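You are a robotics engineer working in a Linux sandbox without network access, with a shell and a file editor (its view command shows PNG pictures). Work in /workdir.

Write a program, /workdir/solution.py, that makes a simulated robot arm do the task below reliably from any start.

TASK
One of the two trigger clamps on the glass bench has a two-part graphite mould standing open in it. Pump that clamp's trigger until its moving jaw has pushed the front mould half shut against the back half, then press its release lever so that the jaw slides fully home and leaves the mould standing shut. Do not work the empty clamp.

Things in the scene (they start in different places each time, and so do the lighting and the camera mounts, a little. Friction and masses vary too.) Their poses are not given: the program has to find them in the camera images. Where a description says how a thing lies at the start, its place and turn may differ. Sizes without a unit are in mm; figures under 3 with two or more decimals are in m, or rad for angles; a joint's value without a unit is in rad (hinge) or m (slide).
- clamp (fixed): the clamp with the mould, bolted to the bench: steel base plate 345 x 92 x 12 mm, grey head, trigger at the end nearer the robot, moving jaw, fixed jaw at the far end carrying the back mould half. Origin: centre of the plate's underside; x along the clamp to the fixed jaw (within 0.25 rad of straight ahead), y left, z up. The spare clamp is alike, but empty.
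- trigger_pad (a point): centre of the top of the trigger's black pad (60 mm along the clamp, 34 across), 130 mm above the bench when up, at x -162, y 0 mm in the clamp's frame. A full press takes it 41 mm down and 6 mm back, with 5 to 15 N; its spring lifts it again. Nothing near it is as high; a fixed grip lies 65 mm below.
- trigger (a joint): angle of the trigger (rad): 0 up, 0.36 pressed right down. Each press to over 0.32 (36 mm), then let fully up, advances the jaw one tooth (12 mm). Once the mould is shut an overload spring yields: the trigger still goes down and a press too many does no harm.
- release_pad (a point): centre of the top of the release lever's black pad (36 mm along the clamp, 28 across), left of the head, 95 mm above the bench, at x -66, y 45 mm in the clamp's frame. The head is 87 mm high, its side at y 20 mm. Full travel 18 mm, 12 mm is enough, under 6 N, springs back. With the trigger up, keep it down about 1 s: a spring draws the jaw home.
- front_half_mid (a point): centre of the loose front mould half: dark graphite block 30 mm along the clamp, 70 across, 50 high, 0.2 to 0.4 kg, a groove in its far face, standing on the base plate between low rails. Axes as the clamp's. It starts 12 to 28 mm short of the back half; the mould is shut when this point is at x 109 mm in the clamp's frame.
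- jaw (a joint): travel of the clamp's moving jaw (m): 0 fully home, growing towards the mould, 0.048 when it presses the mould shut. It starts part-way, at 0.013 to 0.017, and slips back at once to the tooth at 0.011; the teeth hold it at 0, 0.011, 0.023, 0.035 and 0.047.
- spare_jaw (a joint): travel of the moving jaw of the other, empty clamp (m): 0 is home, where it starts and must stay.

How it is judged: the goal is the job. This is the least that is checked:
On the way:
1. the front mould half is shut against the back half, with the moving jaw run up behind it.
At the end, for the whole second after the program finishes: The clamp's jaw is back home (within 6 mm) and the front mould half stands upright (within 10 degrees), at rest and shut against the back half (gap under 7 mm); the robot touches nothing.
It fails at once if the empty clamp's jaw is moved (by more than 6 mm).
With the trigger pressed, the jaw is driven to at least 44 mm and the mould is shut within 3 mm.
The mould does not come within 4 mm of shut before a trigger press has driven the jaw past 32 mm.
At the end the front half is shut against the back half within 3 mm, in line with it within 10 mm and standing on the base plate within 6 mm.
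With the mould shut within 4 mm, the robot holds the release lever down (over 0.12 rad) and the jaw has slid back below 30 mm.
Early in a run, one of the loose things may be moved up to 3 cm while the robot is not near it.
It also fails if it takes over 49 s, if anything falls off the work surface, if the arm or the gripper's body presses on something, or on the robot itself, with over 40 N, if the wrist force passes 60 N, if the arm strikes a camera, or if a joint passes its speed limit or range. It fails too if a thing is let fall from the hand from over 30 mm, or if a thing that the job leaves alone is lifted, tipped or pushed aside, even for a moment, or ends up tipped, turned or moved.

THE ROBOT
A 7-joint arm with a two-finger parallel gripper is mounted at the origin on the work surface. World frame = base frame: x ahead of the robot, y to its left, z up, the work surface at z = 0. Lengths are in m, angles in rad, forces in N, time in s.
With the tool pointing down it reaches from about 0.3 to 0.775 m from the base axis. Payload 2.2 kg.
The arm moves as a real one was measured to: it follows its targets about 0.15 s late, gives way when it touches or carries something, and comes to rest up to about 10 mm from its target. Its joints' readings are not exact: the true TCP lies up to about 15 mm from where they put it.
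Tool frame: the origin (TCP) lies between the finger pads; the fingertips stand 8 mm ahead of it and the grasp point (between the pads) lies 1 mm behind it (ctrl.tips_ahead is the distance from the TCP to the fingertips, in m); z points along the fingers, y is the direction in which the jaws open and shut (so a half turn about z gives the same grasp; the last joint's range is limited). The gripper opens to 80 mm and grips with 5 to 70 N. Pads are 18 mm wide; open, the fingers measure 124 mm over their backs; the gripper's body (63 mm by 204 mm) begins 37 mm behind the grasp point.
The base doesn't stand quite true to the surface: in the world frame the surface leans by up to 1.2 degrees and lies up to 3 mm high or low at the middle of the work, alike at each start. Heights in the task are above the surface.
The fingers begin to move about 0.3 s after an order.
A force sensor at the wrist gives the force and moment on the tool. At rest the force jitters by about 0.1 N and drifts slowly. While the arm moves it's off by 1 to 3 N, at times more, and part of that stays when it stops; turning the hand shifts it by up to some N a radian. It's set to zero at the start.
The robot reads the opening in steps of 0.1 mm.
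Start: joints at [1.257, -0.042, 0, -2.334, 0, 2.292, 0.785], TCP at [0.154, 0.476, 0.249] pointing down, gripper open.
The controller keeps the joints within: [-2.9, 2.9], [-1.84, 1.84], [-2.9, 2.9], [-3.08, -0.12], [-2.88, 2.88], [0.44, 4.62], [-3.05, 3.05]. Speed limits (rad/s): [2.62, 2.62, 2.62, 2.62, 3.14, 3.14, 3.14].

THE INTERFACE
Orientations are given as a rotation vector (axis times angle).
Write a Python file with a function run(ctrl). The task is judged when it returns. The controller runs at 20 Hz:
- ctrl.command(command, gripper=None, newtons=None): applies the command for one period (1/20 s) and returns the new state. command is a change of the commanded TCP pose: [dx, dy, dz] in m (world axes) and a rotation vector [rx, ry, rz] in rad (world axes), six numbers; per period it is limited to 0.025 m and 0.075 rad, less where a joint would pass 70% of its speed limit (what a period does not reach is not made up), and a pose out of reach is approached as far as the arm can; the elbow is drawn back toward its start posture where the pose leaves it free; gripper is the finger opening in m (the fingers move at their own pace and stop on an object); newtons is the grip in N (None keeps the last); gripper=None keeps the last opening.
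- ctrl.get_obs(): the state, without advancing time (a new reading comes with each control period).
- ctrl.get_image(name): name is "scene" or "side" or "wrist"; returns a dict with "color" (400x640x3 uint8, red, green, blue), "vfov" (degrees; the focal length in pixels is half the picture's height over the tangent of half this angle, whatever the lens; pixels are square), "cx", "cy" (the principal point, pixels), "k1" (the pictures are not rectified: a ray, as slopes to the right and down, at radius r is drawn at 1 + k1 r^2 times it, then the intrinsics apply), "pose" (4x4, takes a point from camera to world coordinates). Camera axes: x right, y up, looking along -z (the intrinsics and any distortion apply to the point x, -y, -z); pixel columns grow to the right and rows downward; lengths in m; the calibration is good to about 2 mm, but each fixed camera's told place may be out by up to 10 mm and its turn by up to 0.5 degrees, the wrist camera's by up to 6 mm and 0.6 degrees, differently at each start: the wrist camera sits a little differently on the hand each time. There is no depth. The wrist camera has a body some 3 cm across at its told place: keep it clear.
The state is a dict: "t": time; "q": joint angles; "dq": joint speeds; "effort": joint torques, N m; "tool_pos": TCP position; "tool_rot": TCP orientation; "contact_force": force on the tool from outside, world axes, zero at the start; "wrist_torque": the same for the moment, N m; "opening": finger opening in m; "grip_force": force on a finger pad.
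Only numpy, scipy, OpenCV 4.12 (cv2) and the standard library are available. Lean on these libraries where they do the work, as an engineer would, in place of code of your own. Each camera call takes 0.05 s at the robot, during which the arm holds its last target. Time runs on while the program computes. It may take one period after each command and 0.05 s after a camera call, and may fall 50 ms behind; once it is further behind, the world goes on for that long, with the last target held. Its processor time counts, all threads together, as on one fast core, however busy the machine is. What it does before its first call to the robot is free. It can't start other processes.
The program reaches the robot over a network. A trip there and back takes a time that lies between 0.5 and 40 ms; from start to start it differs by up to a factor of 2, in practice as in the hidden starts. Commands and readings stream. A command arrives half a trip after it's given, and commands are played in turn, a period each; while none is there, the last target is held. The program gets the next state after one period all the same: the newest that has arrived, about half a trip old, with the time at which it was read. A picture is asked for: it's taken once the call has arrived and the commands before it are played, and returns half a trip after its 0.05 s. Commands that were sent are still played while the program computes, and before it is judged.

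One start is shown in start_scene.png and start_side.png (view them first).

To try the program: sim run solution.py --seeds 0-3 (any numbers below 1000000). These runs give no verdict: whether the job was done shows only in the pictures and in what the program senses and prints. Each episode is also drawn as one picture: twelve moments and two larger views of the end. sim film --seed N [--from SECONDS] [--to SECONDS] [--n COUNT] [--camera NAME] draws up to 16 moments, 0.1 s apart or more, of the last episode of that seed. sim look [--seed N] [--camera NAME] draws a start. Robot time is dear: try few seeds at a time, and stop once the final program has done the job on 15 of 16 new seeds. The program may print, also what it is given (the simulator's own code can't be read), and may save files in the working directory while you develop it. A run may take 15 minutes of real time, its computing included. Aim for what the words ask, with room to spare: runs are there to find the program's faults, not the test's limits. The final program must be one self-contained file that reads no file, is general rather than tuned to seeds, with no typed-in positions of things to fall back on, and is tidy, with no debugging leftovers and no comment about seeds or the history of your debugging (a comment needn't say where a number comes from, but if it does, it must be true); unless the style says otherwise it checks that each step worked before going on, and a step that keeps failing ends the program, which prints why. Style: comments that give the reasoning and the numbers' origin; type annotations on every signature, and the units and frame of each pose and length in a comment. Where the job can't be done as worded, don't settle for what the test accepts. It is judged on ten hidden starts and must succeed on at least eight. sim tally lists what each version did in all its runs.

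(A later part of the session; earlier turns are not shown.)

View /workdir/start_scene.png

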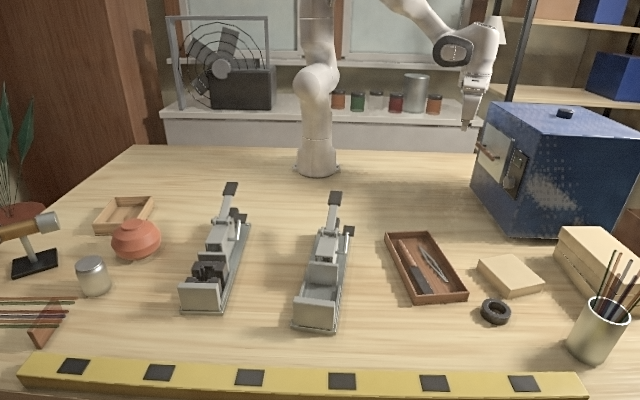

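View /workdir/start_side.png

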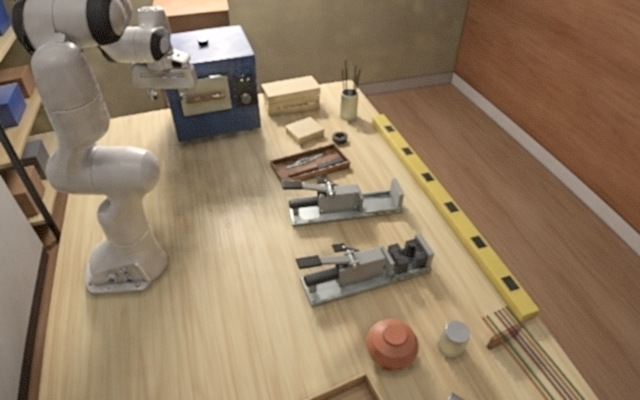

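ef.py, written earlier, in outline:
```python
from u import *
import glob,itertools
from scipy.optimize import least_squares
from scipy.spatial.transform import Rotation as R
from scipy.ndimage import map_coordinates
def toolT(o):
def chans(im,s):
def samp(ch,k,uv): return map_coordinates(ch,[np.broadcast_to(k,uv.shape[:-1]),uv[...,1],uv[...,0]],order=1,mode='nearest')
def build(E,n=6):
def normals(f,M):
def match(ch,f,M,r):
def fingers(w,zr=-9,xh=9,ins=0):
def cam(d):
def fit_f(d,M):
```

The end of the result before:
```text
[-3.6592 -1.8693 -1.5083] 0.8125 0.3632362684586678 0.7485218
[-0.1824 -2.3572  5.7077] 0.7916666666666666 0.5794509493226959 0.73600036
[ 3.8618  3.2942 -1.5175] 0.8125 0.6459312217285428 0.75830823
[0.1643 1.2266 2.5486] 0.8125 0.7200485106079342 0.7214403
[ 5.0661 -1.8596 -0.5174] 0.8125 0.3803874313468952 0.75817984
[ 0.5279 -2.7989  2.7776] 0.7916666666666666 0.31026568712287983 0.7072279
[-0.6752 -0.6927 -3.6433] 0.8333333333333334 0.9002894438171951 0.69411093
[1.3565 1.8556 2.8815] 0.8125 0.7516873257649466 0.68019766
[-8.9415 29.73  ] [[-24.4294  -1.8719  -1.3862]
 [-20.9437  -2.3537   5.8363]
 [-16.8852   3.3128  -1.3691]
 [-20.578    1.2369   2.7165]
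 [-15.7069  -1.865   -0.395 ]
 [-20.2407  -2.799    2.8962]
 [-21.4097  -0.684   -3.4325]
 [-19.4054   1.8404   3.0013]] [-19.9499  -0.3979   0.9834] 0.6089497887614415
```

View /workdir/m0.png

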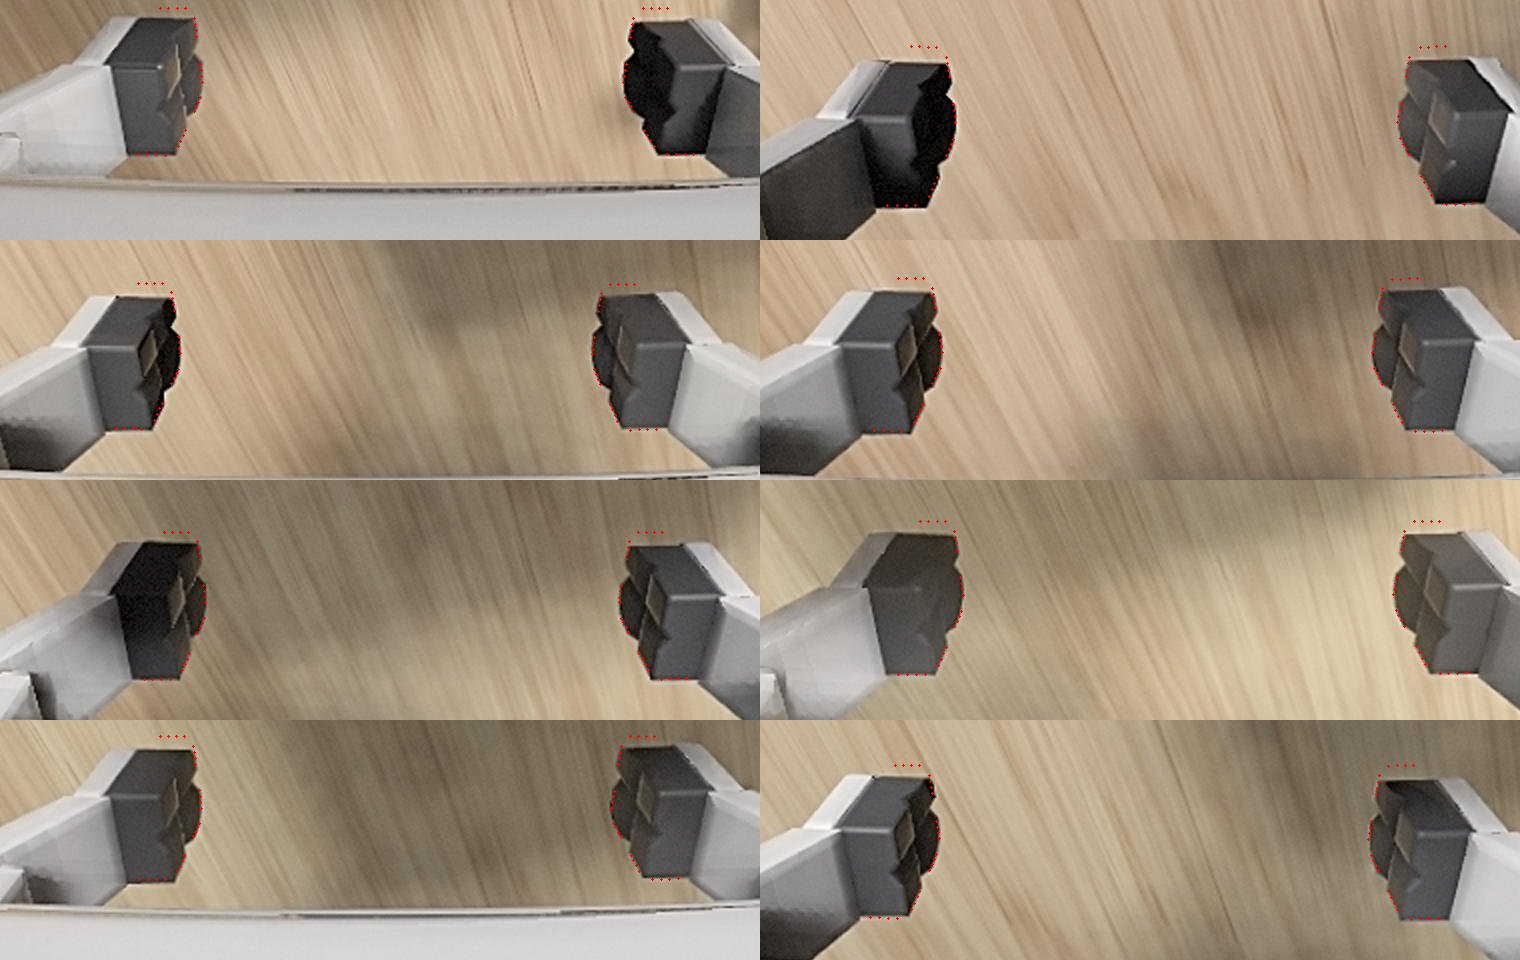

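```bash
cd /workdir; cat > ef2.py <<'E'
from ef import *
for xh,zr in ((8.5,-8),(8,-8),(8,-8.5),(7.5,-9)):
    M=fingers(40.27,zr,xh);F=[fit_f(d,M) for d in D]
    print(xh,zr,np.mean([f[0] for f in F],0)*1000,np.mean([[f[3].mean(),f[4].fun.std(),f[5]] for f in F],0))
M=fingers(40.27,-8,8);F=[fit_f(d,M) for d in D]
for d,f in zip(D,F):
    print(f[0]*1000)
    for k,o in (('A','oA'),('B','oB'),('wrist','o')): d[k]['pose']=d[k]['pose'].copy();d[k]['pose'][:3,3]+=toolT(d[o])[:3,:3]@f[0]
P0=dict(tx0=-192,tx1=-132,tz0=135,tz1=125,hx=35,fx0=157,fx1=172,fy=41,fz=72,rx0=-84,rx1=-48,ty=17,pyl=46)
def clamp(p,view):
    g=type('g',(),p);X,Y=np.array([1,0,0]),np.array([0,1,0]);E=[]
    for s in (1,-1):
        E+=[((g.tx0+6,s*g.ty,g.tz0-1),(g.tx1-6,s*g.ty,g.tz1+1),s*Y,0,1),((-25,s*20,87),(30,s*20,87),s*Y,0,-1),((-160,s*46,12),(-100,s*46,12),s*Y,1,-1),((5,s*46,12),(40,s*46,12),s*Y,1,-1),((g.fx0+3,s*g.fy,g.fz),(g.fx1-3,s*g.fy,g.fz),s*Y,1,-1),((-172.5,s*25,12),(-172.5,s*42,12),-X,1,-1),((-80,45+s*14,95),(-56,45+s*14,95),s*Y,0,1)]
    E+=[((g.tx0,-12,g.tz0),(g.tx0,12,g.tz0),-X,0,1),((g.tx1,-8,g.tz1),(g.tx1,8,g.tz1),X,0,1),((g.rx0,35,95),(g.rx0,55,95),-X,0,1),((g.hx,-15,87),(g.hx,15,87),X,0,-1),((g.fx1,-35,g.fz),(g.fx1,35,g.fz),X,1,-1)]
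    if view=='B': E+=[((g.fx0,-30,g.fz),(g.fx0,30,g.fz),-X,0,-1)]
    return build(E,6)
def place(x,P): return R.from_euler('xyz',x[3:]).apply(P)+x[:3]
def fit_c(im,x0,M):
    ch=chans(im,2);u,n=normals(lambda P:proj(im,place(x0,P)),M);best=-9
    G=np.array(list(itertools.product(np.arange(-20,21,2),np.arange(-20,21,2),(-6,0,6,12))))/1000
    for a in np.arange(-.06,.061,.02):
        x=x0+[0,0,0,0,0,a];uv=proj(im,place(x,M[0])[None]+G[:,None]).reshape(len(G),-1,2)
        sc=np.tanh((samp(ch,M[2],uv+2.5*n)-samp(ch,M[2],uv-2.5*n))/.3).mean(1)
        if sc.max()>best: best=sc.max();xb=x+np.r_[G[sc.argmax()],0,0,0]
    x=xb;ch=chans(im,.8)
    for r in (5,3,2):
        q,n,ok=match(ch,lambda P:proj(im,place(x,P)),M,r)
        s=least_squares(lambda x:np.r_[((proj(im,place(x,M[0]))-q)*n).sum(1)[ok],x[3:5]/.015],x,loss='soft_l1',f_scale=.7,x_scale='jac');x=s.x
    return x,q,n,ok,s,best
p=dict(P0)
for it in range(2):
    V=[]
    for d in D:
        x=np.array([d['c'][0],d['c'][1],0,0,0,d['c'][2]])
        for k in 'AB':
            f=fit_c(d[k],x,clamp(p,k));V.append((d[k],k,f))
            if it: print(k,f[0]-x,f[3].mean().round(2),f[4].fun.std().round(2),f[5])
            x=f[0]
    n=len(P0)
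    def res(z):
        pp=dict(zip(P0,z[:n]));Ms={k:clamp(pp,k)[0] for k in 'AB'}
        return np.concatenate([np.r_[((proj(im,place(z[n+6*i:n+6*i+6],Ms[k]))-f[1])*f[2]).sum(1)[f[3]],z[n+6*i+3:n+6*i+5]/.015] for i,(im,k,f) in enumerate(V)]+[(z[:n]-list(P0.values()))/1.0,[(z[2]+z[3]-260)*10]])
    s=least_squares(res,np.r_[list(p.values()),np.ravel([v[2][0] for v in V])],loss='soft_l1',x_scale='jac',max_nfev=15);p=dict(zip(P0,s.x[:n].round(1).tolist()));print(p)
O=[];T=[]
for im,k,f in V:
    v=cv2.resize(im['color'][...,::-1],None,fx=2,fy=2,interpolation=cv2.INTER_CUBIC)
    for u,ok in zip(proj(im,place(f[0],clamp(p,k)[0])),f[3]): cv2.circle(v,tuple((u*2+1).astype(int)),1,(0,0,255) if ok else (255,0,0),-1)
    O.append(v[:380,:1040])
    X,Y=np.meshgrid(np.arange(20,180,.25),np.arange(45,-45,-.25));uv=proj(im,place(f[0],np.c_[X.ravel(),Y.ravel(),np.full(X.size,62)]/1000)).reshape(*X.shape,2).astype(np.float32)
    t=cv2.remap(im['color'][...,::-1],uv,None,cv2.INTER_CUBIC)
    for xx in (94,124,154): t[:25,(xx-20)*4]=(0,0,255)
    T.append(t)
cv2.imwrite('m0.png',np.vstack([np.hstack(O[i:i+2]) for i in range(0,8,2)]))
cv2.imwrite('m1.png',np.vstack([np.hstack(T[i:i+2]) for i in range(0,10,2)]))
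E
time python3 ef2.py
```

View /workdir/m0.png

View /workdir/m1.png

```text
8.5 -8 [ 1.8393 -0.3968  1.5045] [1.     0.9953 0.852 ]
8 -8 [ 2.0331 -0.4075  1.4857] [1.     0.7722 0.8922]
8 -8.5 [ 2.0018 -0.4153  1.2592] [1.     0.7198 0.8921]
7.5 -9 [ 2.201  -0.403   0.9221] [1.     0.6546 0.9012]
[-2.5346 -1.8475 -0.8115]
[ 1.1218 -2.4012  6.3686]
[ 5.1096  3.2768 -0.89  ]
[1.3655 1.181  3.2219]
[ 6.2587 -1.8234  0.1728]
[ 1.742  -2.803   3.5567]
[ 0.6028 -0.7004 -3.2032]
[2.599  1.8577 3.4703]
{'tx0': -192.0, 'tx1': -132.9, 'tz0': 134.7, 'tz1': 125.3, 'hx': 35.8, 'fx0': 156.4, 'fx1': 172.3, 'fy': 40.1, 'fz': 74.8, 'rx0': -84.7, 'rx1': -48.0, 'ty': 16.7, 'pyl': 46.0}
A [-0.005   0.0081  0.0001 -0.0186 -0.0218  0.0213] 0.98 0.47 0.8939889
B [-0.0022 -0.0001 -0.0004 -0.0111 -0.0016  0.0005] 0.61 0.53 0.5603769
A [-0.0034  0.005   0.0021 -0.0282 -0.0124  0.0264] 0.95 0.45 0.82150507
B [-0.0016  0.0005  0.0017 -0.004  -0.0086 -0.0013] 0.54 0.96 0.53262687
A [-0.0034 -0.0038  0.0018 -0.0173 -0.0188  0.0064] 0.98 0.35 0.86327326
B [-0.0017 -0.0003  0.0007 -0.008  -0.0063  0.0003] 0.59 0.83 0.5651218
A [-0.0027  0.0068  0.0012 -0.0258 -0.0243  0.0412] 0.98 0.42 0.8729126
B [-0.002  -0.      0.0003 -0.007  -0.006  -0.0007] 0.6 0.81 0.6057384
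A [ 0.0003  0.013  -0.0004 -0.0169 -0.0374 -0.0055] 0.98 0.6 0.8121145
B [-0.0027  0.0001 -0.0008 -0.0032 -0.0009 -0.0018] 0.62 0.63 0.6022429
A [-0.0065  0.0115  0.0015 -0.0229 -0.0189  0.0146] 1.0 0.65 0.8127748
B [-0.0013 -0.0002  0.0006 -0.0044 -0.0006 -0.0025] 0.57 0.76 0.5318664
A [ 0.004   0.0018  0.0012 -0.0139 -0.0281 -0.0518] 0.98 0.49 0.8108452
B [-0.0025 -0.0005  0.     -0.0039 -0.004  -0.0019] 0.68 0.76 0.6223165
A [-0.0006  0.0021  0.0002 -0.0165 -0.028  -0.0579] 0.95 0.7 0.71269464
B [-0.0027 -0.0004 -0.0002 -0.0154 -0.0067 -0.0023] 0.62 0.85 0.53610235
{'tx0': -192.1, 'tx1': -133.1, 'tz0': 134.7, 'tz1': 125.3, 'hx': 35.6, 'fx0': 155.6, 'fx1': 172.4, 'fy': 40.2, 'fz': 74.6, 'rx0': -84.9, 'rx1': -48.0, 'ty': 16.6, 'pyl': 46.0}

real	0m57.621s
user	2m23.225s
sys	0m2.471s
```

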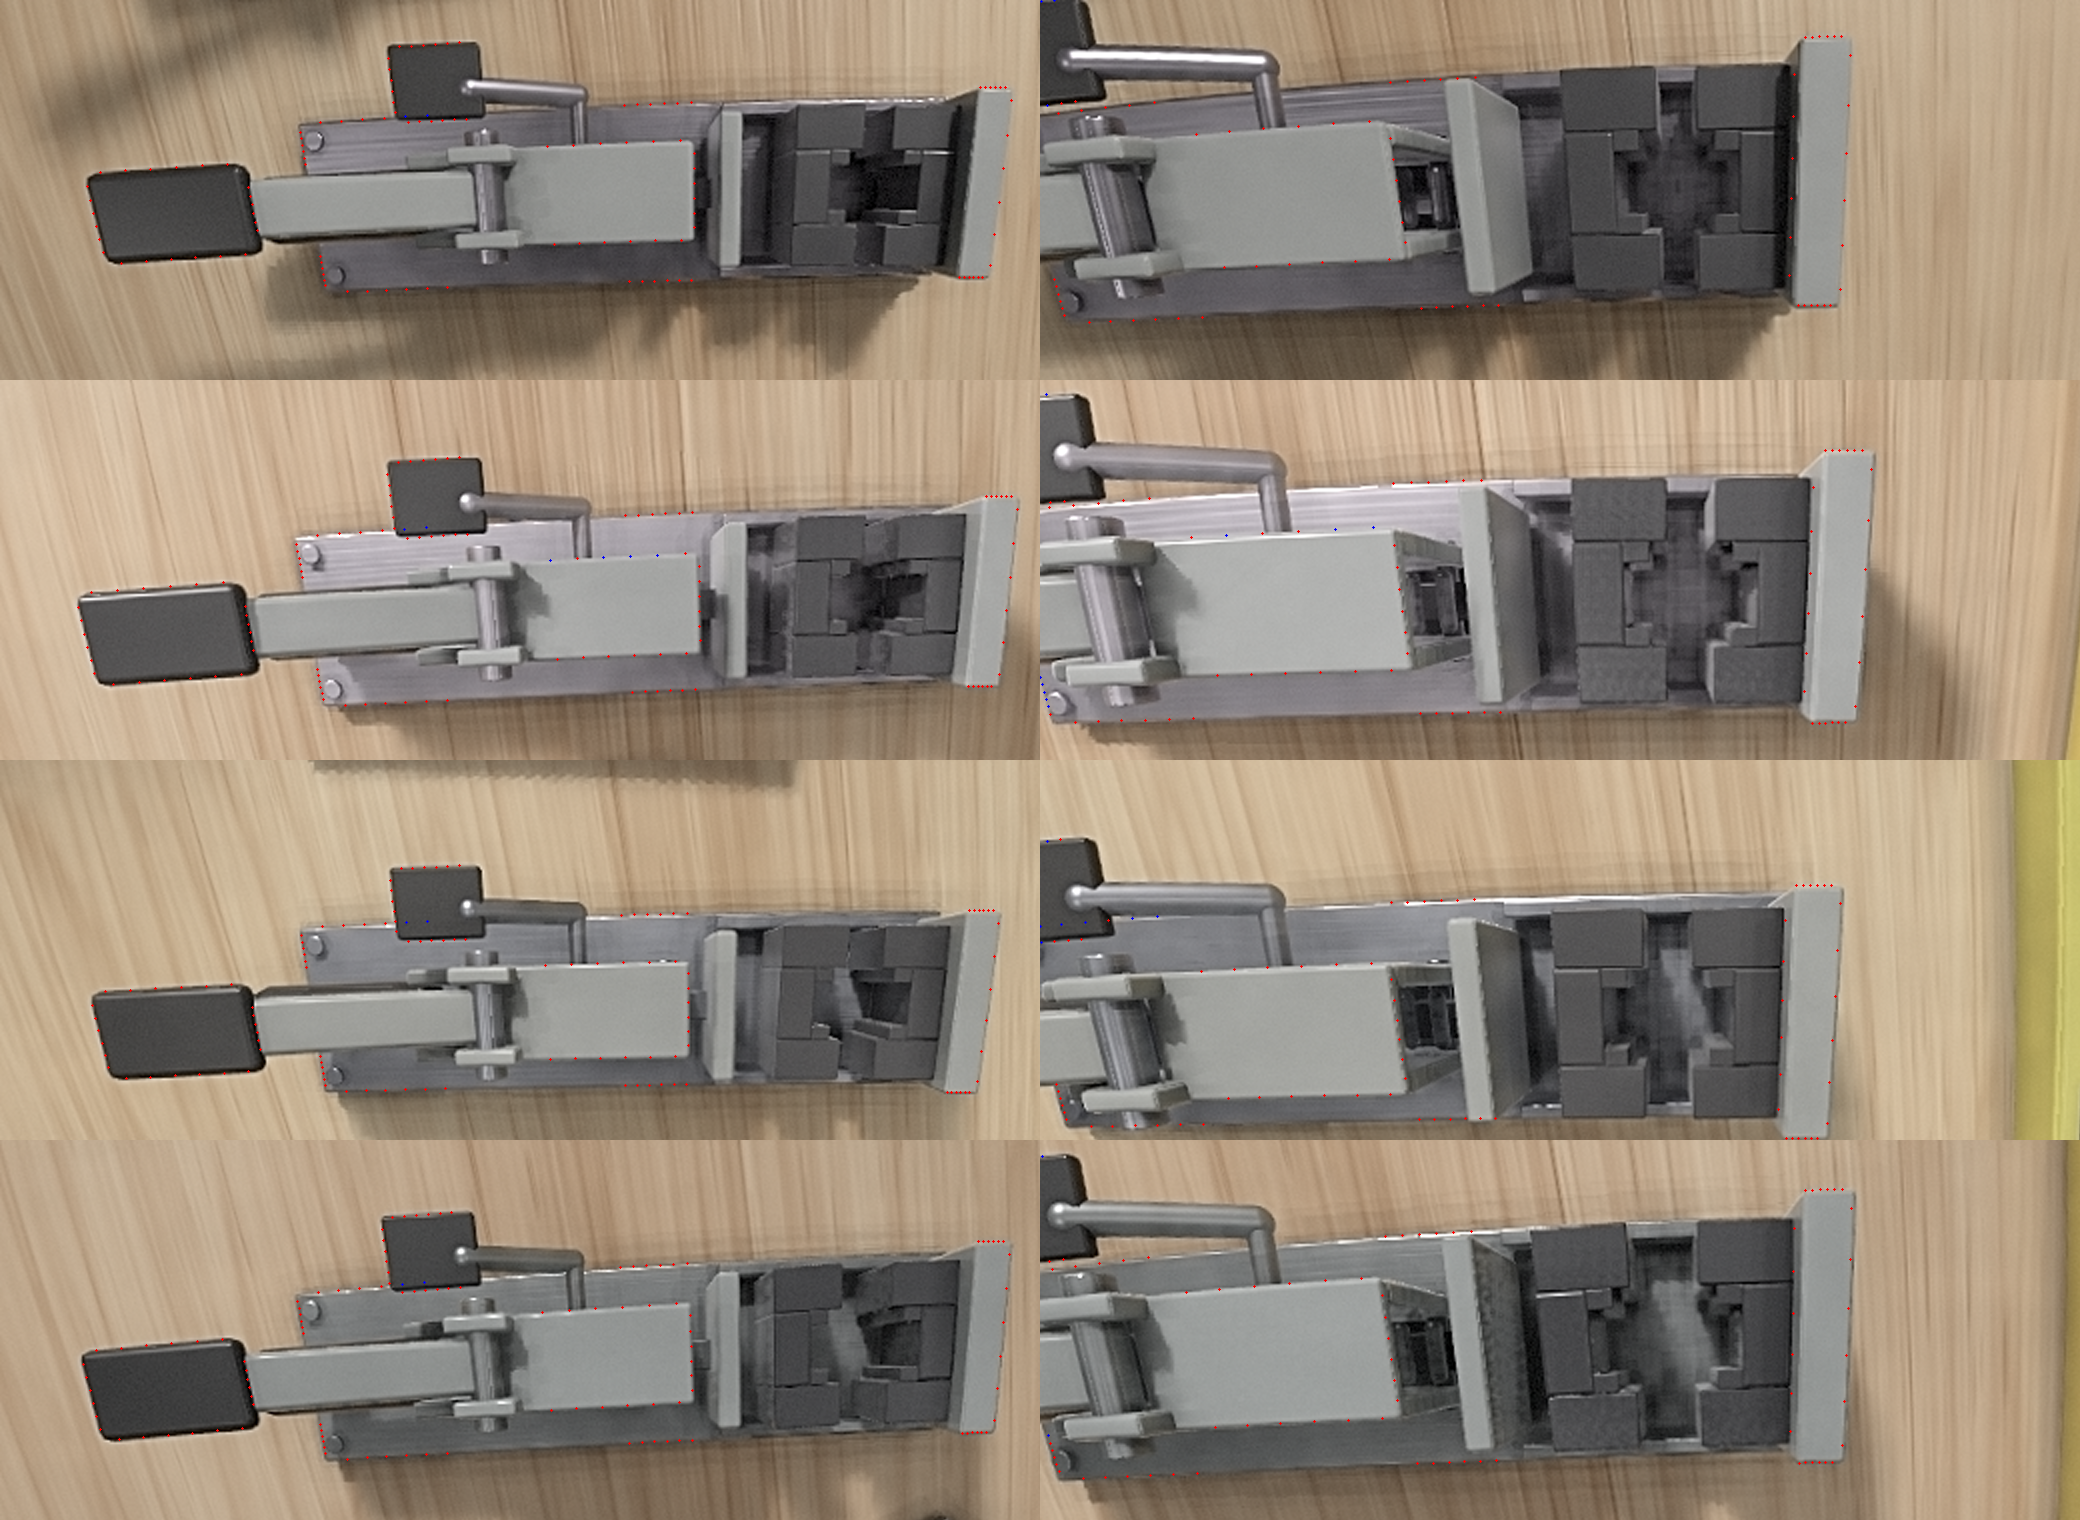

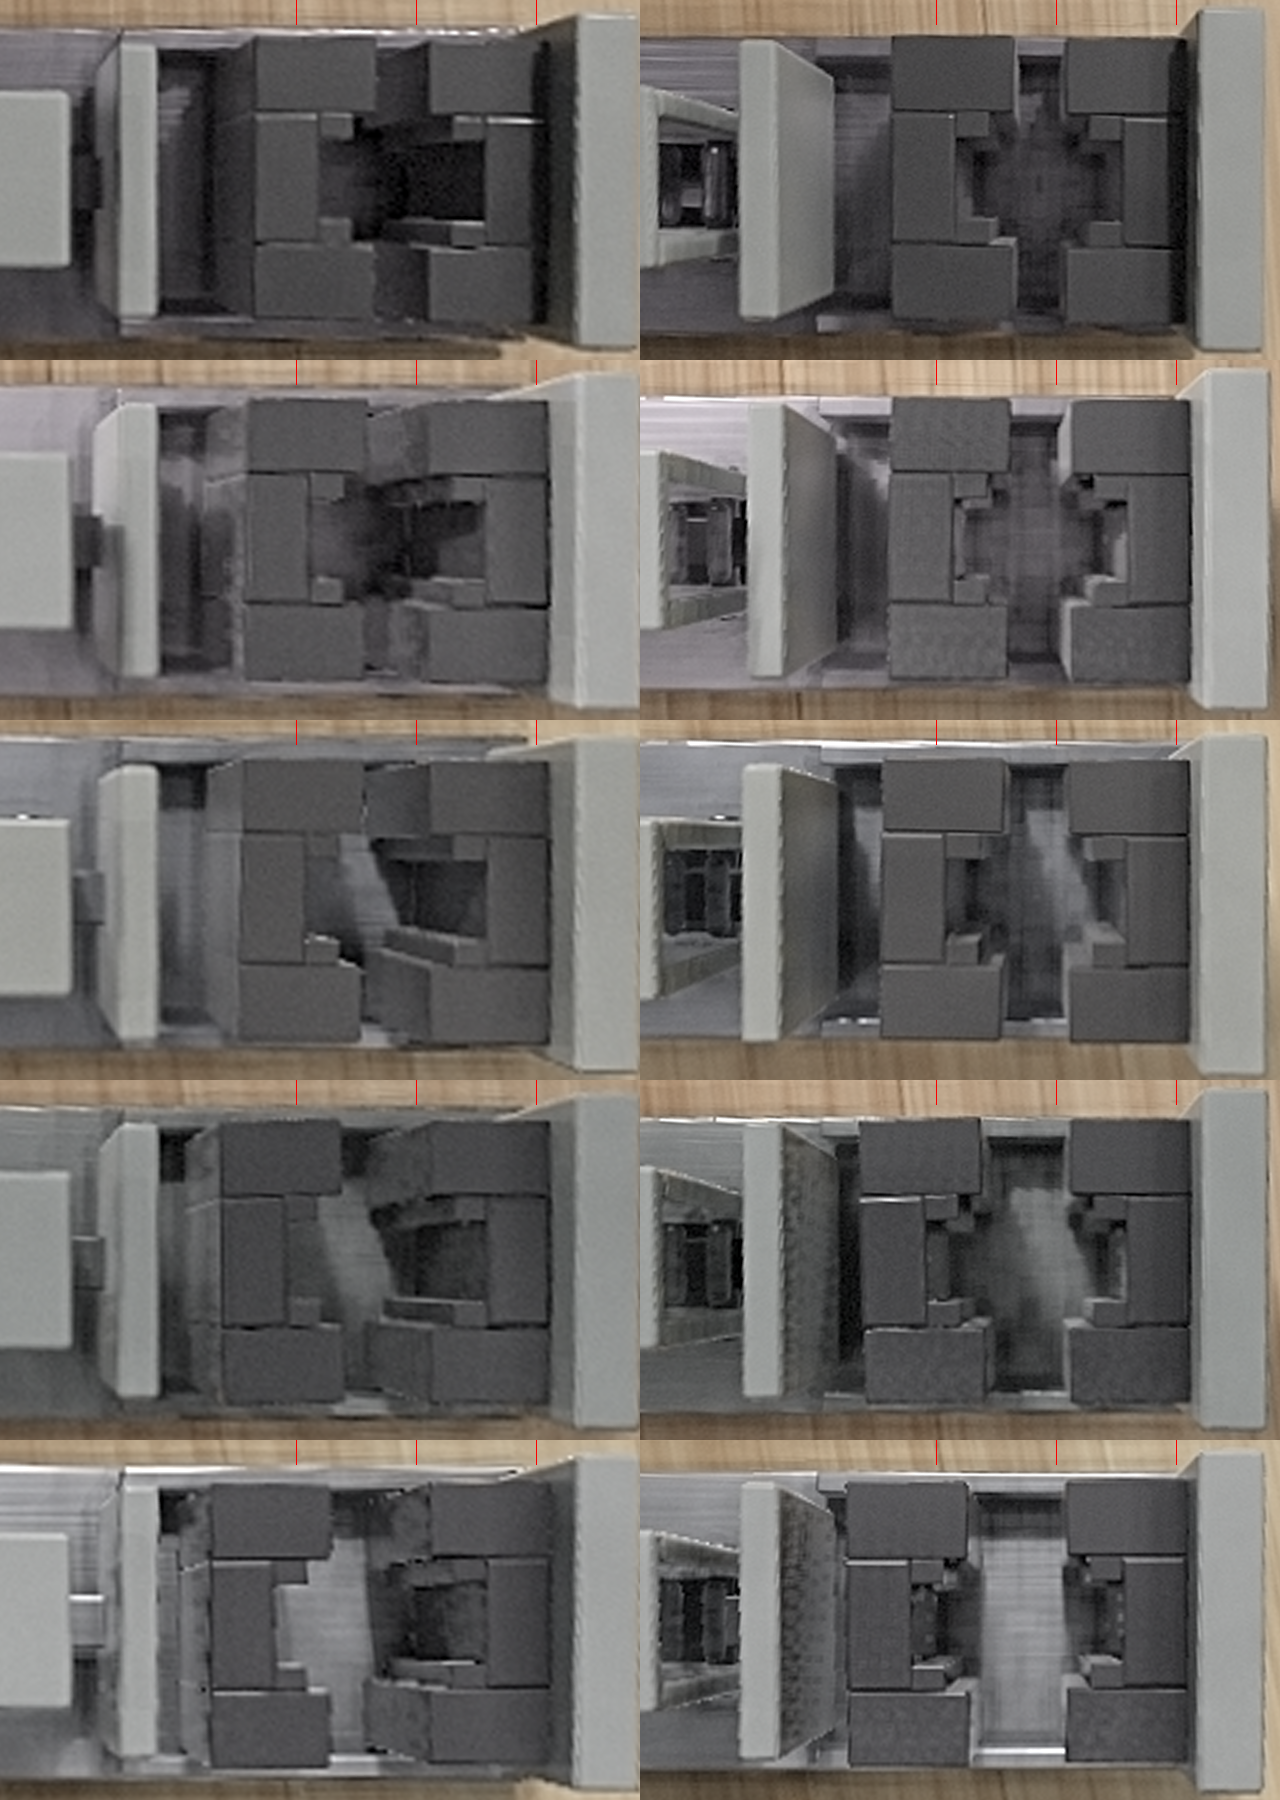

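```bash
cd /workdir; cat > solution.py <<'E'
"""Shut the mould in its trigger clamp, then release the clamp's jaw.

Everything is seen with the wrist camera, so the error of the joint readings,
which shifts camera and fingers alike, drops out.  Both pads are pressed with
the tips of the shut fingers, guided by the wrist force.

Units are m, rad, N and s unless a comment says mm.  Frames:
  world  the robot's base: x ahead, y left, z up.
  tool   origin at the TCP, z along the fingers, y along their opening.
  clamp  origin under the middle of the plate, x to the fixed jaw, z up.
A pose is a 4x4 matrix that takes points from its own frame to the world.
"""
from __future__ import annotations

from dataclasses import dataclass
from itertools import product
from typing import Any, Callable, Sequence

import cv2
import numpy as np
from scipy.ndimage import map_coordinates
from scipy.optimize import least_squares
from scipy.spatial.transform import Rotation

Array = np.ndarray
MM = 1e-3
X, Y, Z = np.eye(3)
PERIOD = 0.05  # s, one control period


class StepFailed(Exception):
    """A step did not work, and the program cannot go on."""


# ------------------------------------------------------------------ geometry

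def pose(position: Sequence[float], angles: Sequence[float]) -> Array:
    """Pose from a position (m) and turns about the fixed x, y, z axes (rad)."""
    matrix = np.eye(4)
    matrix[:3, :3] = Rotation.from_euler("xyz", angles).as_matrix()
    matrix[:3, 3] = position
    return matrix


def transform(matrix: Array, points: Array) -> Array:
    """Apply a pose to points (..., 3), m."""
    return points @ matrix[:3, :3].T + matrix[:3, 3]


def lattice(xs: Sequence[float], ys: Sequence[float], zs: Sequence[float]) -> Array:
    """All combinations of coordinates given in mm, as points (n, 3) in m."""
    return np.array(list(product(xs, ys, zs)), float) * MM


def turn_between(start: Array, end: Array) -> Array:
    """Rotation vector (rad, world axes) that turns one pose into another."""
    return Rotation.from_matrix(end[:3, :3] @ start[:3, :3].T).as_rotvec()


# ------------------------------------------------------------------ pictures

LIGHTNESS, GREYNESS = 0, 1  # indices into Picture.channels()


@dataclass
class Picture:
    """A wrist camera picture and the camera's pose (world frame)."""
    data: dict[str, Any]
    camera: Array

    def project(self, points: Array) -> Array:
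        """Pixels (column, row) of world points (..., 3), lens distortion included."""
        local = transform(np.linalg.inv(self.camera), points)
        slope = local[..., :2] * [1, -1] / -local[..., 2:]
        slope *= 1 + self.data["k1"] * (slope ** 2).sum(-1, keepdims=True)
        focal = len(self.data["color"]) / 2 / np.tan(np.radians(self.data["vfov"]) / 2)
        return focal * slope + [self.data["cx"], self.data["cy"]]

    def channels(self, blur: float) -> Array:
        """Log brightness and negated saturation, after a blur (pixels).

        Differences in either hardly depend on the strength of the light.  The
        offset tames noise in black; the factor makes a grey-to-wood edge about
        as strong as a typical edge in brightness.
        """
        colour = cv2.GaussianBlur(self.data["color"].astype(np.float32), (0, 0), blur) + 6
        red, green, blue = cv2.split(colour)
        high = np.maximum(np.maximum(red, green), blue)
        low = np.minimum(np.minimum(red, green), blue)
        return np.stack([np.log((red + green + blue) / 3), 3 * (low / high - 1)])


def sample(channels: Array, which: Array | int, pixels: Array) -> Array:
    """Interpolated values of the chosen channels at pixels (..., 2)."""
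    index = np.broadcast_to(which, pixels.shape[:-1])
    return map_coordinates(channels, [index, pixels[..., 1], pixels[..., 0]],
                           order=1, mode="nearest")


# -------------------------------------------------------------- edge fitting

# A straight edge: its two ends (mm), the direction across it in which a
# channel rises, and that channel.
Edge = tuple[Sequence[float], Sequence[float], Array, int]


class EdgeModel:
    """Points along a thing's visible edges (m, in the thing's own frame)."""

    def __init__(self, edges: Sequence[Edge], per_edge: int) -> None:
        starts, ends, rising, channel = (np.array(column) for column in zip(*edges))
        self.points = np.linspace(starts, ends, per_edge, axis=1).reshape(-1, 3) * MM
        along = (ends - starts) / np.linalg.norm(ends - starts, axis=1, keepdims=True)
        self.along = np.repeat(along, per_edge, axis=0)
        self.rising = np.repeat(rising, per_edge, axis=0)
        self.channel = np.repeat(channel, per_edge)

    def draw(self, picture: Picture, placed: Array) -> tuple[Array, Array, Array]:
        """Pixels, unit normals to the rising side, and which points are in view."""
        pixels, along, rising = (picture.project(transform(placed, self.points + MM * step))
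                                 for step in (0, self.along, self.rising))
        normals = (along - pixels)[:, ::-1] * [1, -1]
        normals *= np.sign((normals * (rising - pixels)).sum(1, keepdims=True))
        normals /= np.linalg.norm(normals, axis=1, keepdims=True)
        size = np.array(picture.data["color"].shape[1::-1])
        return pixels, normals, ((pixels > 5) & (pixels < size - 6)).all(1)

    def search(self, picture: Picture, guesses: Sequence[Array], shifts: Array) -> Array:
        """The guessed pose, plus a world shift (m), with most contrast on its edges."""
        channels = picture.channels(blur=2.0)
        best_score, best = -np.inf, guesses[0]
        for guess in guesses:
            _, normals, seen = self.draw(picture, guess)
            pixels = picture.project(transform(guess, self.points) + shifts[:, None])
            rise = (sample(channels, self.channel, pixels + 2.5 * normals)
                    - sample(channels, self.channel, pixels - 2.5 * normals))
            scores = np.tanh(rise[:, seen] / 0.3).mean(1)  # no one edge may dominate
            if scores.max() > best_score:
                best_score = scores.max()
                best = pose(shifts[scores.argmax()], [0, 0, 0]) @ guess
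        return best

    def refine(self, picture: Picture, start: Array, turn_spread: float) -> tuple[Array, float]:
        """Snap a pose to the picture's edges; also return the share that fit.

        turn_spread (rad) is the turn away from the start that costs as much as
        one point lying a pixel off its edge.
        """
        channels = picture.channels(blur=0.8)
        change = np.zeros(6)  # shift (m) and turn (rad), in the start pose's frame

        def moved(step: Array) -> Array:
            return start @ pose(step[:3], step[3:])

        def misses(step: Array) -> Array:
            drawn = picture.project(transform(moved(step), self.points))
            return np.r_[((drawn - found) * normals).sum(1)[strong], step[3:] / turn_spread]

        for reach in (6.0, 4.0, 2.5):  # pixels searched to either side of an edge
            pixels, normals, seen = self.draw(picture, moved(change))
            offsets = np.arange(-reach, reach + 0.1, 0.25)[:, None, None]
            line = pixels + offsets * normals
            rise = (sample(channels, self.channel, line + normals)
                    - sample(channels, self.channel, line - normals))
            found = line[rise.argmax(0), np.arange(len(pixels))]
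            strong = seen & (rise.max(0) > 0.08)  # above the grain of the wood
            change = least_squares(misses, change, loss="soft_l1", f_scale=0.7,
                                   x_scale=[MM] * 3 + [0.01] * 3).x
        return moved(change), float((np.abs(misses(change)[:-3]) < 1.5).sum() / seen.sum())


def finger_model(opening: float) -> EdgeModel:
    """Outline of the two black finger pads (tool frame) at an opening (m).

    The pads' visible size was measured in wrist pictures.  The inner edges
    leave out the groove in their middle.
    """
    edges: list[Edge] = []
    for side in (1, -1):
        y = side * opening / 2 / MM
        near, far = y + side * 1.5, y + side * 6
        edges += [((8, near, 8), (8, far, 8), Z, LIGHTNESS),
                  ((-8, near, -8.5), (-8, far, -8.5), -X, LIGHTNESS),
                  ((7, y, 8), (3, y, 8), -side * Y, LIGHTNESS),
                  ((-3, y, 8), (-7, y, 8), -side * Y, LIGHTNESS),
                  ((-8, y, 6), (-8, y, 2), -side * Y, LIGHTNESS),
                  ((-8, y, -3), (-8, y, -7), -side * Y, LIGHTNESS)]
    return EdgeModel(edges, per_edge=4)


def clamp_model() -> EdgeModel:
    """A clamp's edges as seen from above (clamp frame).

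    Plate, pads and the head's section are from the task.  The trigger pad's
    slope, the head's front and the fixed jaw were measured in wrist pictures.
    """
    edges: list[Edge] = [
        ((-192, -12, 134.7), (-192, 12, 134.7), -X, LIGHTNESS),   # trigger pad, rear
        ((-133, -8, 125.3), (-133, 8, 125.3), X, LIGHTNESS),      # trigger pad, front
        ((-84.5, 35, 95), (-84.5, 55, 95), -X, LIGHTNESS),        # release pad, rear
        ((35.6, -15, 87), (35.6, 15, 87), -X, LIGHTNESS),         # head, front
        ((172.4, -35, 74.6), (172.4, 35, 74.6), -X, GREYNESS)]    # fixed jaw, far side
    for side in (1, -1):
        out = side * Y
        edges += [
            ((-186, side * 17, 133.7), (-139, side * 17, 126.3), out, LIGHTNESS),    # trigger pad
            ((-80, 45 + side * 14, 95), (-58, 45 + side * 14, 95), out, LIGHTNESS),  # release pad
            ((-25, side * 20, 87), (30, side * 20, 87), -out, LIGHTNESS),            # head
            ((159, side * 40, 74.6), (169, side * 40, 74.6), -out, GREYNESS),        # fixed jaw
            ((-165, side * 46, 12), (-130, side * 46, 12), -out, GREYNESS),          # plate
            ((5, side * 46, 12), (40, side * 46, 12), -out, GREYNESS),
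            ((-172.5, side * 25, 12), (-172.5, side * 42, 12), X, GREYNESS)]
    return EdgeModel(edges, per_edge=6)


CLAMP_EDGES = clamp_model()
GOOD_FIT = 0.65  # share of a model's points that must lie on an edge


def fit_clamp(picture: Picture, guess: Array) -> Array | None:
    """The clamp's pose near a guess good to 24 mm and 0.12 rad, or None."""
    across = np.arange(-24, 25, 3)
    turned = [guess @ pose([0, 0, 0], [0, 0, yaw]) for yaw in np.arange(-0.12, 0.13, 0.03)]
    rough = CLAMP_EDGES.search(picture, turned, lattice(across, across, [-6, 0, 6]))
    clamp, share = CLAMP_EDGES.refine(picture, rough, turn_spread=0.02)
    return clamp if share > GOOD_FIT else None


# ------------------------------------------------------- finding the clamps

# Clamp frame: points that look black, light grey, any grey, and not grey.
BLACK_PADS = np.vstack([lattice([-182, -162, -142], [-9, 9], [130]),
                        lattice([-76, -62], [39, 51], [95])])
LIGHT_TOPS = np.vstack([lattice([-120, -100, -80], [0], [114]),   # trigger arm
                        lattice([-20, 0, 24], [-12, 12], [87]),   # head
                        lattice([165], [-30, 0, 30], [74])])      # fixed jaw
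PLATE = lattice([-160, -110, -20, 30, 80, 130], [-38, 38], [12])
BENCH = np.vstack([lattice(range(-150, 151, 50), [-66, 66], [12]),
                   lattice([195], [-30, 0, 30], [40])])
MOULD_TOPS = lattice([85, 95, 132, 140, 150], [-25, 0, 25], [62])


def find_clamps(picture: Picture) -> list[Array]:
    """Rough poses of the clamps in an overview, the likeliest to hold the mould first.

    Every place and turn is scored by how well the colours at the clamp's
    points agree.  The picture is rectified at each point's height, so that one
    point's vote for all places is a single slice of that top view.
    """
    lightness, greyness = channels = picture.channels(blur=1.0)
    # Most of the view is bench, so the medians are the wood's colour.
    grey = np.clip(2 - 2.5 * greyness / np.median(greyness), 0, 1)
    dark = np.clip((np.median(lightness) - lightness - 0.25) / 0.45, 0, 1)
    votes = [(BLACK_PADS, dark * np.maximum(grey, 0.5)), (LIGHT_TOPS, grey * (1 - dark)),
             (PLATE, grey), (BENCH, 1 - grey)]

    # World area (m) searched: wherever the arm could work a clamp.  The border
    # (cells) has room for the clamp's farthest point.
    cell, border = 0.004, 55
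    xs = cell * np.arange(round(0.44 / cell) - border, round(0.76 / cell) + border)
    ys = cell * np.arange(round(-0.48 / cell) - border, round(0.48 / cell) + border)
    yaws = np.arange(-0.7, 0.71, 0.035)  # the spare may be turned more than 0.25 rad
    rows, columns = len(xs) - 2 * border, len(ys) - 2 * border
    scores = np.zeros((len(yaws), rows, columns), np.float32)
    turns = [pose([0, 0, 0], [0, 0, yaw]) for yaw in yaws]
    for points, vote in votes:
        for height in np.unique(points[:, 2]):
            plane = np.stack(np.broadcast_arrays(xs[:, None], ys, height), axis=-1)
            top = cv2.remap(vote, picture.project(plane).astype(np.float32), None,
                            cv2.INTER_LINEAR) / (len(points) * len(votes))
            for score, turn in zip(scores, turns):
                level = transform(turn, points[points[:, 2] == height])
                for i, j in np.rint(level[:, :2] / cell).astype(int) + border:
                    score += top[i:i + rows, j:j + columns]

    clamps = []
    for _ in range(2):
        k, i, j = np.unravel_index(scores.argmax(), scores.shape)
        if scores[k, i, j] > 0.62:  # clamps were seen to score over 0.7, clutter under 0.6
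            clamps.append(pose([xs[border + i], ys[border + j], 0], [0, 0, yaws[k]]))
        scores[:, :, np.abs(np.arange(columns) - j) * cell < 0.092] = 0  # a plate's width

    def mould_lightness(clamp: Array) -> float:
        mould, tops = (sample(channels, LIGHTNESS, picture.project(transform(clamp, points)))
                       for points in (MOULD_TOPS, LIGHT_TOPS))
        return float(mould.mean() - tops.mean())

    return sorted(clamps, key=mould_lightness)


# ------------------------------------------------- reading the jaw and mould

# Clamp frame, mm, measured in wrist pictures.
JAW_TOP, JAW_THICKNESS, JAW_FACE_AT_HOME = 74.0, 8.0, 46.3
BACK_HALF_FACE = 127.3
GROOVE_BOTTOM = 15.5            # from the front half's rear face
MOULD_TOP, MOULD_LENGTH = 62.0, 30.0   # mm, from the task


def profile(picture: Picture, clamp: Array, ys: Sequence[float],
            z: float) -> Callable[[Array], Array]:
    """Mean lightness over a strip at ys and z, as a function of x (all mm, clamp frame)."""
    xs = np.arange(20, 175, 0.25)
    pixels = picture.project(transform(clamp, lattice(xs, ys, [z])))
    values = sample(picture.channels(blur=0.6), LIGHTNESS, pixels).reshape(len(xs), -1).mean(1)
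    return lambda x: np.interp(x, xs, values)


def jaw_travel(picture: Picture, clamp: Array) -> float:
    """The moving jaw's travel (m), from where its light top edge lies."""
    # Strips beside the head, which is as light as the jaw.
    level = profile(picture, clamp, np.r_[-30:-23, 24:31], JAW_TOP)
    travel = np.arange(-4, 56, 0.25)  # mm
    face = JAW_FACE_AT_HOME + travel
    top = np.min([level(face - depth) for depth in np.arange(1, JAW_THICKNESS - 0.9)], axis=0)
    beside = (level(face + 1.2) + level(face - JAW_THICKNESS - 1.2)) / 2
    return float(travel[np.argmax(2 * top - beside)] * MM)


def mould_gap(picture: Picture, clamp: Array) -> float:
    """The gap between the mould halves (m), from the front half's top edges."""
    left, middle, right = (profile(picture, clamp, ys, MOULD_TOP)
                           for ys in (np.r_[19:32], np.r_[-7:8], np.r_[-31:-18]))
    gap = np.arange(-3, 36, 0.25)  # mm
    rear = BACK_HALF_FACE - MOULD_LENGTH - gap
    edges = [(left, rear), (middle, rear), (right, rear), (middle, rear + GROOVE_BOTTOM),
             (left, rear + MOULD_LENGTH), (right, rear + MOULD_LENGTH)]
    score = sum(np.sqrt(np.abs(level(x + 0.8) - level(x - 0.8))) for level, x in edges)
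    return float(gap[np.argmax(score)] * MM)


# ------------------------------------------------------------------- the arm

class Arm:
    """Moves of the TCP, and wrist pictures with the camera's mount corrected."""

    def __init__(self, ctrl: Any) -> None:
        self.ctrl = ctrl
        self.state = ctrl.get_obs()
        self.target = self.tool()       # the commanded TCP pose
        self.mount_fix = np.eye(4)      # takes the told camera to the true one, tool frame

    def tool(self) -> Array:
        """The TCP's pose as the joints report it."""
        matrix = pose(self.state["tool_pos"], [0, 0, 0])
        matrix[:3, :3] = Rotation.from_rotvec(self.state["tool_rot"]).as_matrix()
        return matrix

    def step(self, shift: Array, turn: Array = np.zeros(3)) -> None:
        """Move the target for one period (m and rad, world axes)."""
        self.target[:3, 3] += shift
        self.target[:3, :3] = Rotation.from_rotvec(turn).as_matrix() @ self.target[:3, :3]
        self.state = self.ctrl.command(np.r_[shift, turn])

    def hold(self, seconds: float) -> None:
        for _ in range(round(seconds / PERIOD)):
            self.step(np.zeros(3))

    def shut_fingers(self) -> None:
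        self.state = self.ctrl.command(np.zeros(6), gripper=0.0, newtons=20.0)

    def move(self, goal: Array) -> None:
        """Go straight to a TCP pose, easing in and out.

        Mean speeds of 0.27 m/s and 0.9 rad/s peak at 1.5 times that, inside
        the controller's limits, so that no part of a command is dropped.
        """
        shift, turn = goal[:3, 3] - self.target[:3, 3], turn_between(self.target, goal)
        distance = np.linalg.norm(shift)
        seconds = max(distance / 0.27, np.linalg.norm(turn) / 0.9, 0.2 + 1.8 * np.sqrt(distance))
        phase = np.linspace(0, 1, int(np.ceil(seconds / PERIOD)) + 1)
        for share in np.diff(phase ** 2 * (3 - 2 * phase)):
            self.step(share * shift, share * turn)

    def settle_at(self, goal: Array) -> None:
        """Go to a TCP pose and work off the distance at which the arm rests from it."""
        self.move(goal)
        self.hold(0.2)
        for _ in range(24):
            error = goal[:3, 3] - self.state["tool_pos"]
            if np.linalg.norm(error) < 1.5 * MM:
                return
            self.step(0.15 * error)  # a low gain, since the arm lags three periods
        if np.linalg.norm(error) > 5 * MM:
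            raise StepFailed(f"the arm stays {np.linalg.norm(error) / MM:.0f} mm from its goal")

    def look(self) -> Picture:
        """A wrist picture, once the arm has come to rest."""
        self.hold(0.35)
        data = self.ctrl.get_image("wrist")
        self.state = self.ctrl.get_obs()
        tool = self.tool()
        return Picture(data, tool @ self.mount_fix @ np.linalg.inv(tool) @ data["pose"])

    def calibrate_camera(self) -> None:
        """Find the camera's true place (up to 6 mm off) from the open finger pads."""
        model = finger_model(self.state["opening"])
        span = np.arange(-9, 9.1, 1.5)
        for _ in range(2):
            picture, tool = self.look(), self.tool()
            rough = model.search(picture, [tool], lattice(span, span, span))
            # The pads are too small to tell a turn from a shift, so only shift.
            seen, share = model.refine(picture, rough, turn_spread=1e-4)
            if share > GOOD_FIT:
                self.mount_fix = np.linalg.inv(seen) @ tool
                return
        raise StepFailed("the finger pads cannot be made out in the wrist picture")

    def press(self, hover: Array, travel: float, stop_force: float) -> tuple[float, float]:
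        """Press straight down on a pad that lies HOVER below the TCP pose hover.

        Stops at the force (N) or the travel (m), whichever comes first, and
        returns the travel (m) and the force (N) reached.
        """
        rest = self.state["contact_force"][2]  # the sensor's offset
        depth = force = 0.0
        for _ in range(round(5.0 / PERIOD)):
            error = hover[:3, 3] - self.state["tool_pos"]
            depth, force = error[2] - HOVER, self.state["contact_force"][2] - rest
            if depth > travel or force > stop_force:
                break
            speed = 0.05 if depth < travel - 0.018 else 0.02
            self.step(np.r_[0.08 * error[:2], -speed * PERIOD])
        return float(depth), float(force)


# ------------------------------------------------------------------- the job

# TCP pose, world frame.  From here the camera takes in the whole bench ahead.
OVERVIEW = pose([0.50, 0.0, 0.55], [np.pi, -0.22, 0])

# TCP poses, clamp frame.  The hand's 204 mm body lies along the clamp, clear of
# the spare, and the picture's long side does too.  The camera, 67 mm to the
# left of the TCP, is then over the clamp.
ALONG = [np.pi, 0, np.pi / 2]
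WHOLE_VIEW = pose([0.010, -0.050, 0.265], ALONG)
MOULD_VIEW = pose([0.095, -0.050, 0.200], ALONG)

# Fingertip poses on the pads, clamp frame.
TRIGGER = pose([-0.165, 0.0, 0.133], ALONG)
RELEASE = pose([-0.074, 0.047, 0.097], [0, 0, 0]) @ pose([0, 0, 0], [-0.10, 0.17, 0]) @ pose([0, 0, 0], ALONG)
HOVER = 0.012   # m between fingertips and pad before and after a press
TRANSIT = 0.175  # m, fingertip height over the bench that clears both clamps by 40 mm


def above(clamp: Array, pad: Array, tips_ahead: float, height: float) -> Array:
    """World TCP pose with the fingertips a height (m) above a pad."""
    return pose(height * Z, [0, 0, 0]) @ clamp @ pad @ pose(-tips_ahead * Z, [0, 0, 0])


def locate(arm: Arm) -> Array:
    """The pose of the clamp with the mould."""
    arm.move(OVERVIEW)
    for guess in find_clamps(arm.look()):
        arm.move(guess @ WHOLE_VIEW)
        picture = arm.look()
        clamp = fit_clamp(picture, guess)
        if clamp is not None:
            print("jaw", jaw_travel(picture, clamp), mould_gap(picture, clamp))
            if 0.006 < jaw_travel(picture, clamp) < 0.02:
                return clamp
    raise StepFailed("no clamp with a mould was found")


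def inspect(arm: Arm, clamp: Array) -> tuple[float, float]:
    arm.move(clamp @ MOULD_VIEW)
    picture = arm.look()
    seen = fit_clamp(picture, clamp)
    return jaw_travel(picture, seen), mould_gap(picture, seen)


def run(ctrl: Any) -> None:
    arm = Arm(ctrl)
    arm.calibrate_camera()
    arm.shut_fingers()
    clamp = locate(arm)
    for pad, n, travel, force, hold in ((TRIGGER, 3, 0.048, 24, 0.1), (RELEASE, 1, 0.020, 12, 1.3)):
        hover = above(clamp, pad, ctrl.tips_ahead, HOVER)
        high = above(clamp, pad, ctrl.tips_ahead, TRANSIT - pad[2, 3])
        arm.move(high)
        for _ in range(n):
            arm.settle_at(hover)
            print(arm.state["t"], arm.press(hover, travel, force))
            arm.hold(hold)
        arm.move(high)
        print(arm.state["t"], inspect(arm, clamp))
E
cat > wrap.py <<'E'

_run=run
def run(ctrl):
    import pickle
    class P:
        tips_ahead=ctrl.tips_ahead
        S=[];I=[]
        def get_obs(s): return ctrl.get_obs()
        def command(s,c,**k):
            o=ctrl.command(c,**k);s.S.append((np.array(c),o));return o
        def get_image(s,n):
            i=ctrl.get_image(n);s.I.append((i,ctrl.get_obs()));return i
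    p=P()
    try: _run(p)
    finally:
        k='%05d'%(int(p.I[0][0]['color'].sum())%100000);print('log',k)
        pickle.dump((p.S,p.I),open(f'd/run_{k}.pkl','wb'))
E
cat > off.py <<'E'
import solution as S,pickle,glob,numpy as np,time
from scipy.spatial.transform import Rotation as R
np.set_printoptions(precision=4,suppress=True,linewidth=150)
class C:
    def __init__(s,im,o): s.im,s.o=im,o
    def get_obs(s): return s.o
    def command(s,*a,**k): return s.o
    def get_image(s,n): return s.im
if __name__=='__main__':
  for f in sorted(glob.glob('d/ov_*')):
    d=pickle.load(open(f,'rb'));c=C(d['start'],d['o0']);a=S.Arm(c);t=time.time();a.calibrate_camera();t1=time.time()
    c.im,c.o=d['wrist'],d['o'];g=S.find_clamps(a.look());t2=time.time()
    c.im,c.o=d['A'],d['oA'];p=a.look();k=S.fit_clamp(p,g[0]);t3=time.time()
    c.im,c.o=d['B'],d['oB'];q=a.look();k2=S.fit_clamp(q,k)
    print(a.mount_fix[:3,3]*1e3,len(g),(k-g[0])[:3,3]*1e3,(k2-k)[:3,3]*1e3,[round(1e3*fn(*z),1) for fn in (S.jaw_travel,S.mould_gap) for z in ((p,k),(q,k2))],np.diff([t,t1,t2,t3]).round(2),S.CLAMP_EDGES.refine(p,k,.02)[1],S.CLAMP_EDGES.refine(q,k2,.02)[1])
E
python3 off.py
```

```text
[-2.5642 -1.8896 -1.124 ] 2 [-4.983   5.9619  0.4744] [-2.3557  0.0416 -0.598 ] [11.0, 11.0, 13.5, 14.2] [0.13 0.17 0.62] 0.9912280701754386 0.9848484848484849
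[ 1.0549 -2.3642  6.2002] 2 [-7.321  -1.0116  2.2632] [-1.2789  0.4907  2.8235] [11.2, 12.2, 16.5, 16.0] [0.11 0.16 0.63] 0.9649122807017544 0.9482758620689655
[ 5.1212  3.2779 -1.0674] 2 [-7.3786  2.1505  2.1143] [-1.3759 -0.3028  0.911 ] [11.0, 11.5, 17.2, 17.8] [0.11 0.16 0.6 ] 1.0 0.8823529411764706
[1.3772 1.2208 3.0188] 2 [-2.5881  4.8147  1.4334] [-1.5325  0.1395  0.7116] [11.0, 11.8, 22.5, 22.8] [0.12 0.17 0.63] 1.0 0.9193548387096774
[ 6.1711 -1.8588 -0.0891] 2 [-3.7144 10.9791 -0.0947] [-2.7942 -0.302  -1.0488] [11.2, 11.5, 24.0, 25.0] [0.13 0.17 0.64] 0.9824561403508771 0.9552238805970149
[ 1.7026 -2.8151  3.2358] 2 [-6.4885  9.5624  1.7773] [-1.1369 -0.3292 -0.1306] [11.5, 11.5, 12.8, 13.5] [0.12 0.17 0.61] 0.9736842105263158 0.9344262295081968
[ 0.5128 -0.7113 -3.3173] 2 [ 4.0018 -0.2265  1.31  ] [-2.3957 -0.5992  0.1094] [10.8, 11.5, 16.8, 17.0] [0.13 0.16 0.64] 0.9912280701754386 0.9113924050632911
[2.5872 1.8379 3.2976] 2 [-4.5706  8.1114  0.4142] [-2.4627 -0.2566  0.1343] [10.8, 11.8, 26.8, 26.5] [0.13 0.17 0.64] 0.9035087719298246 0.8857142857142857
```

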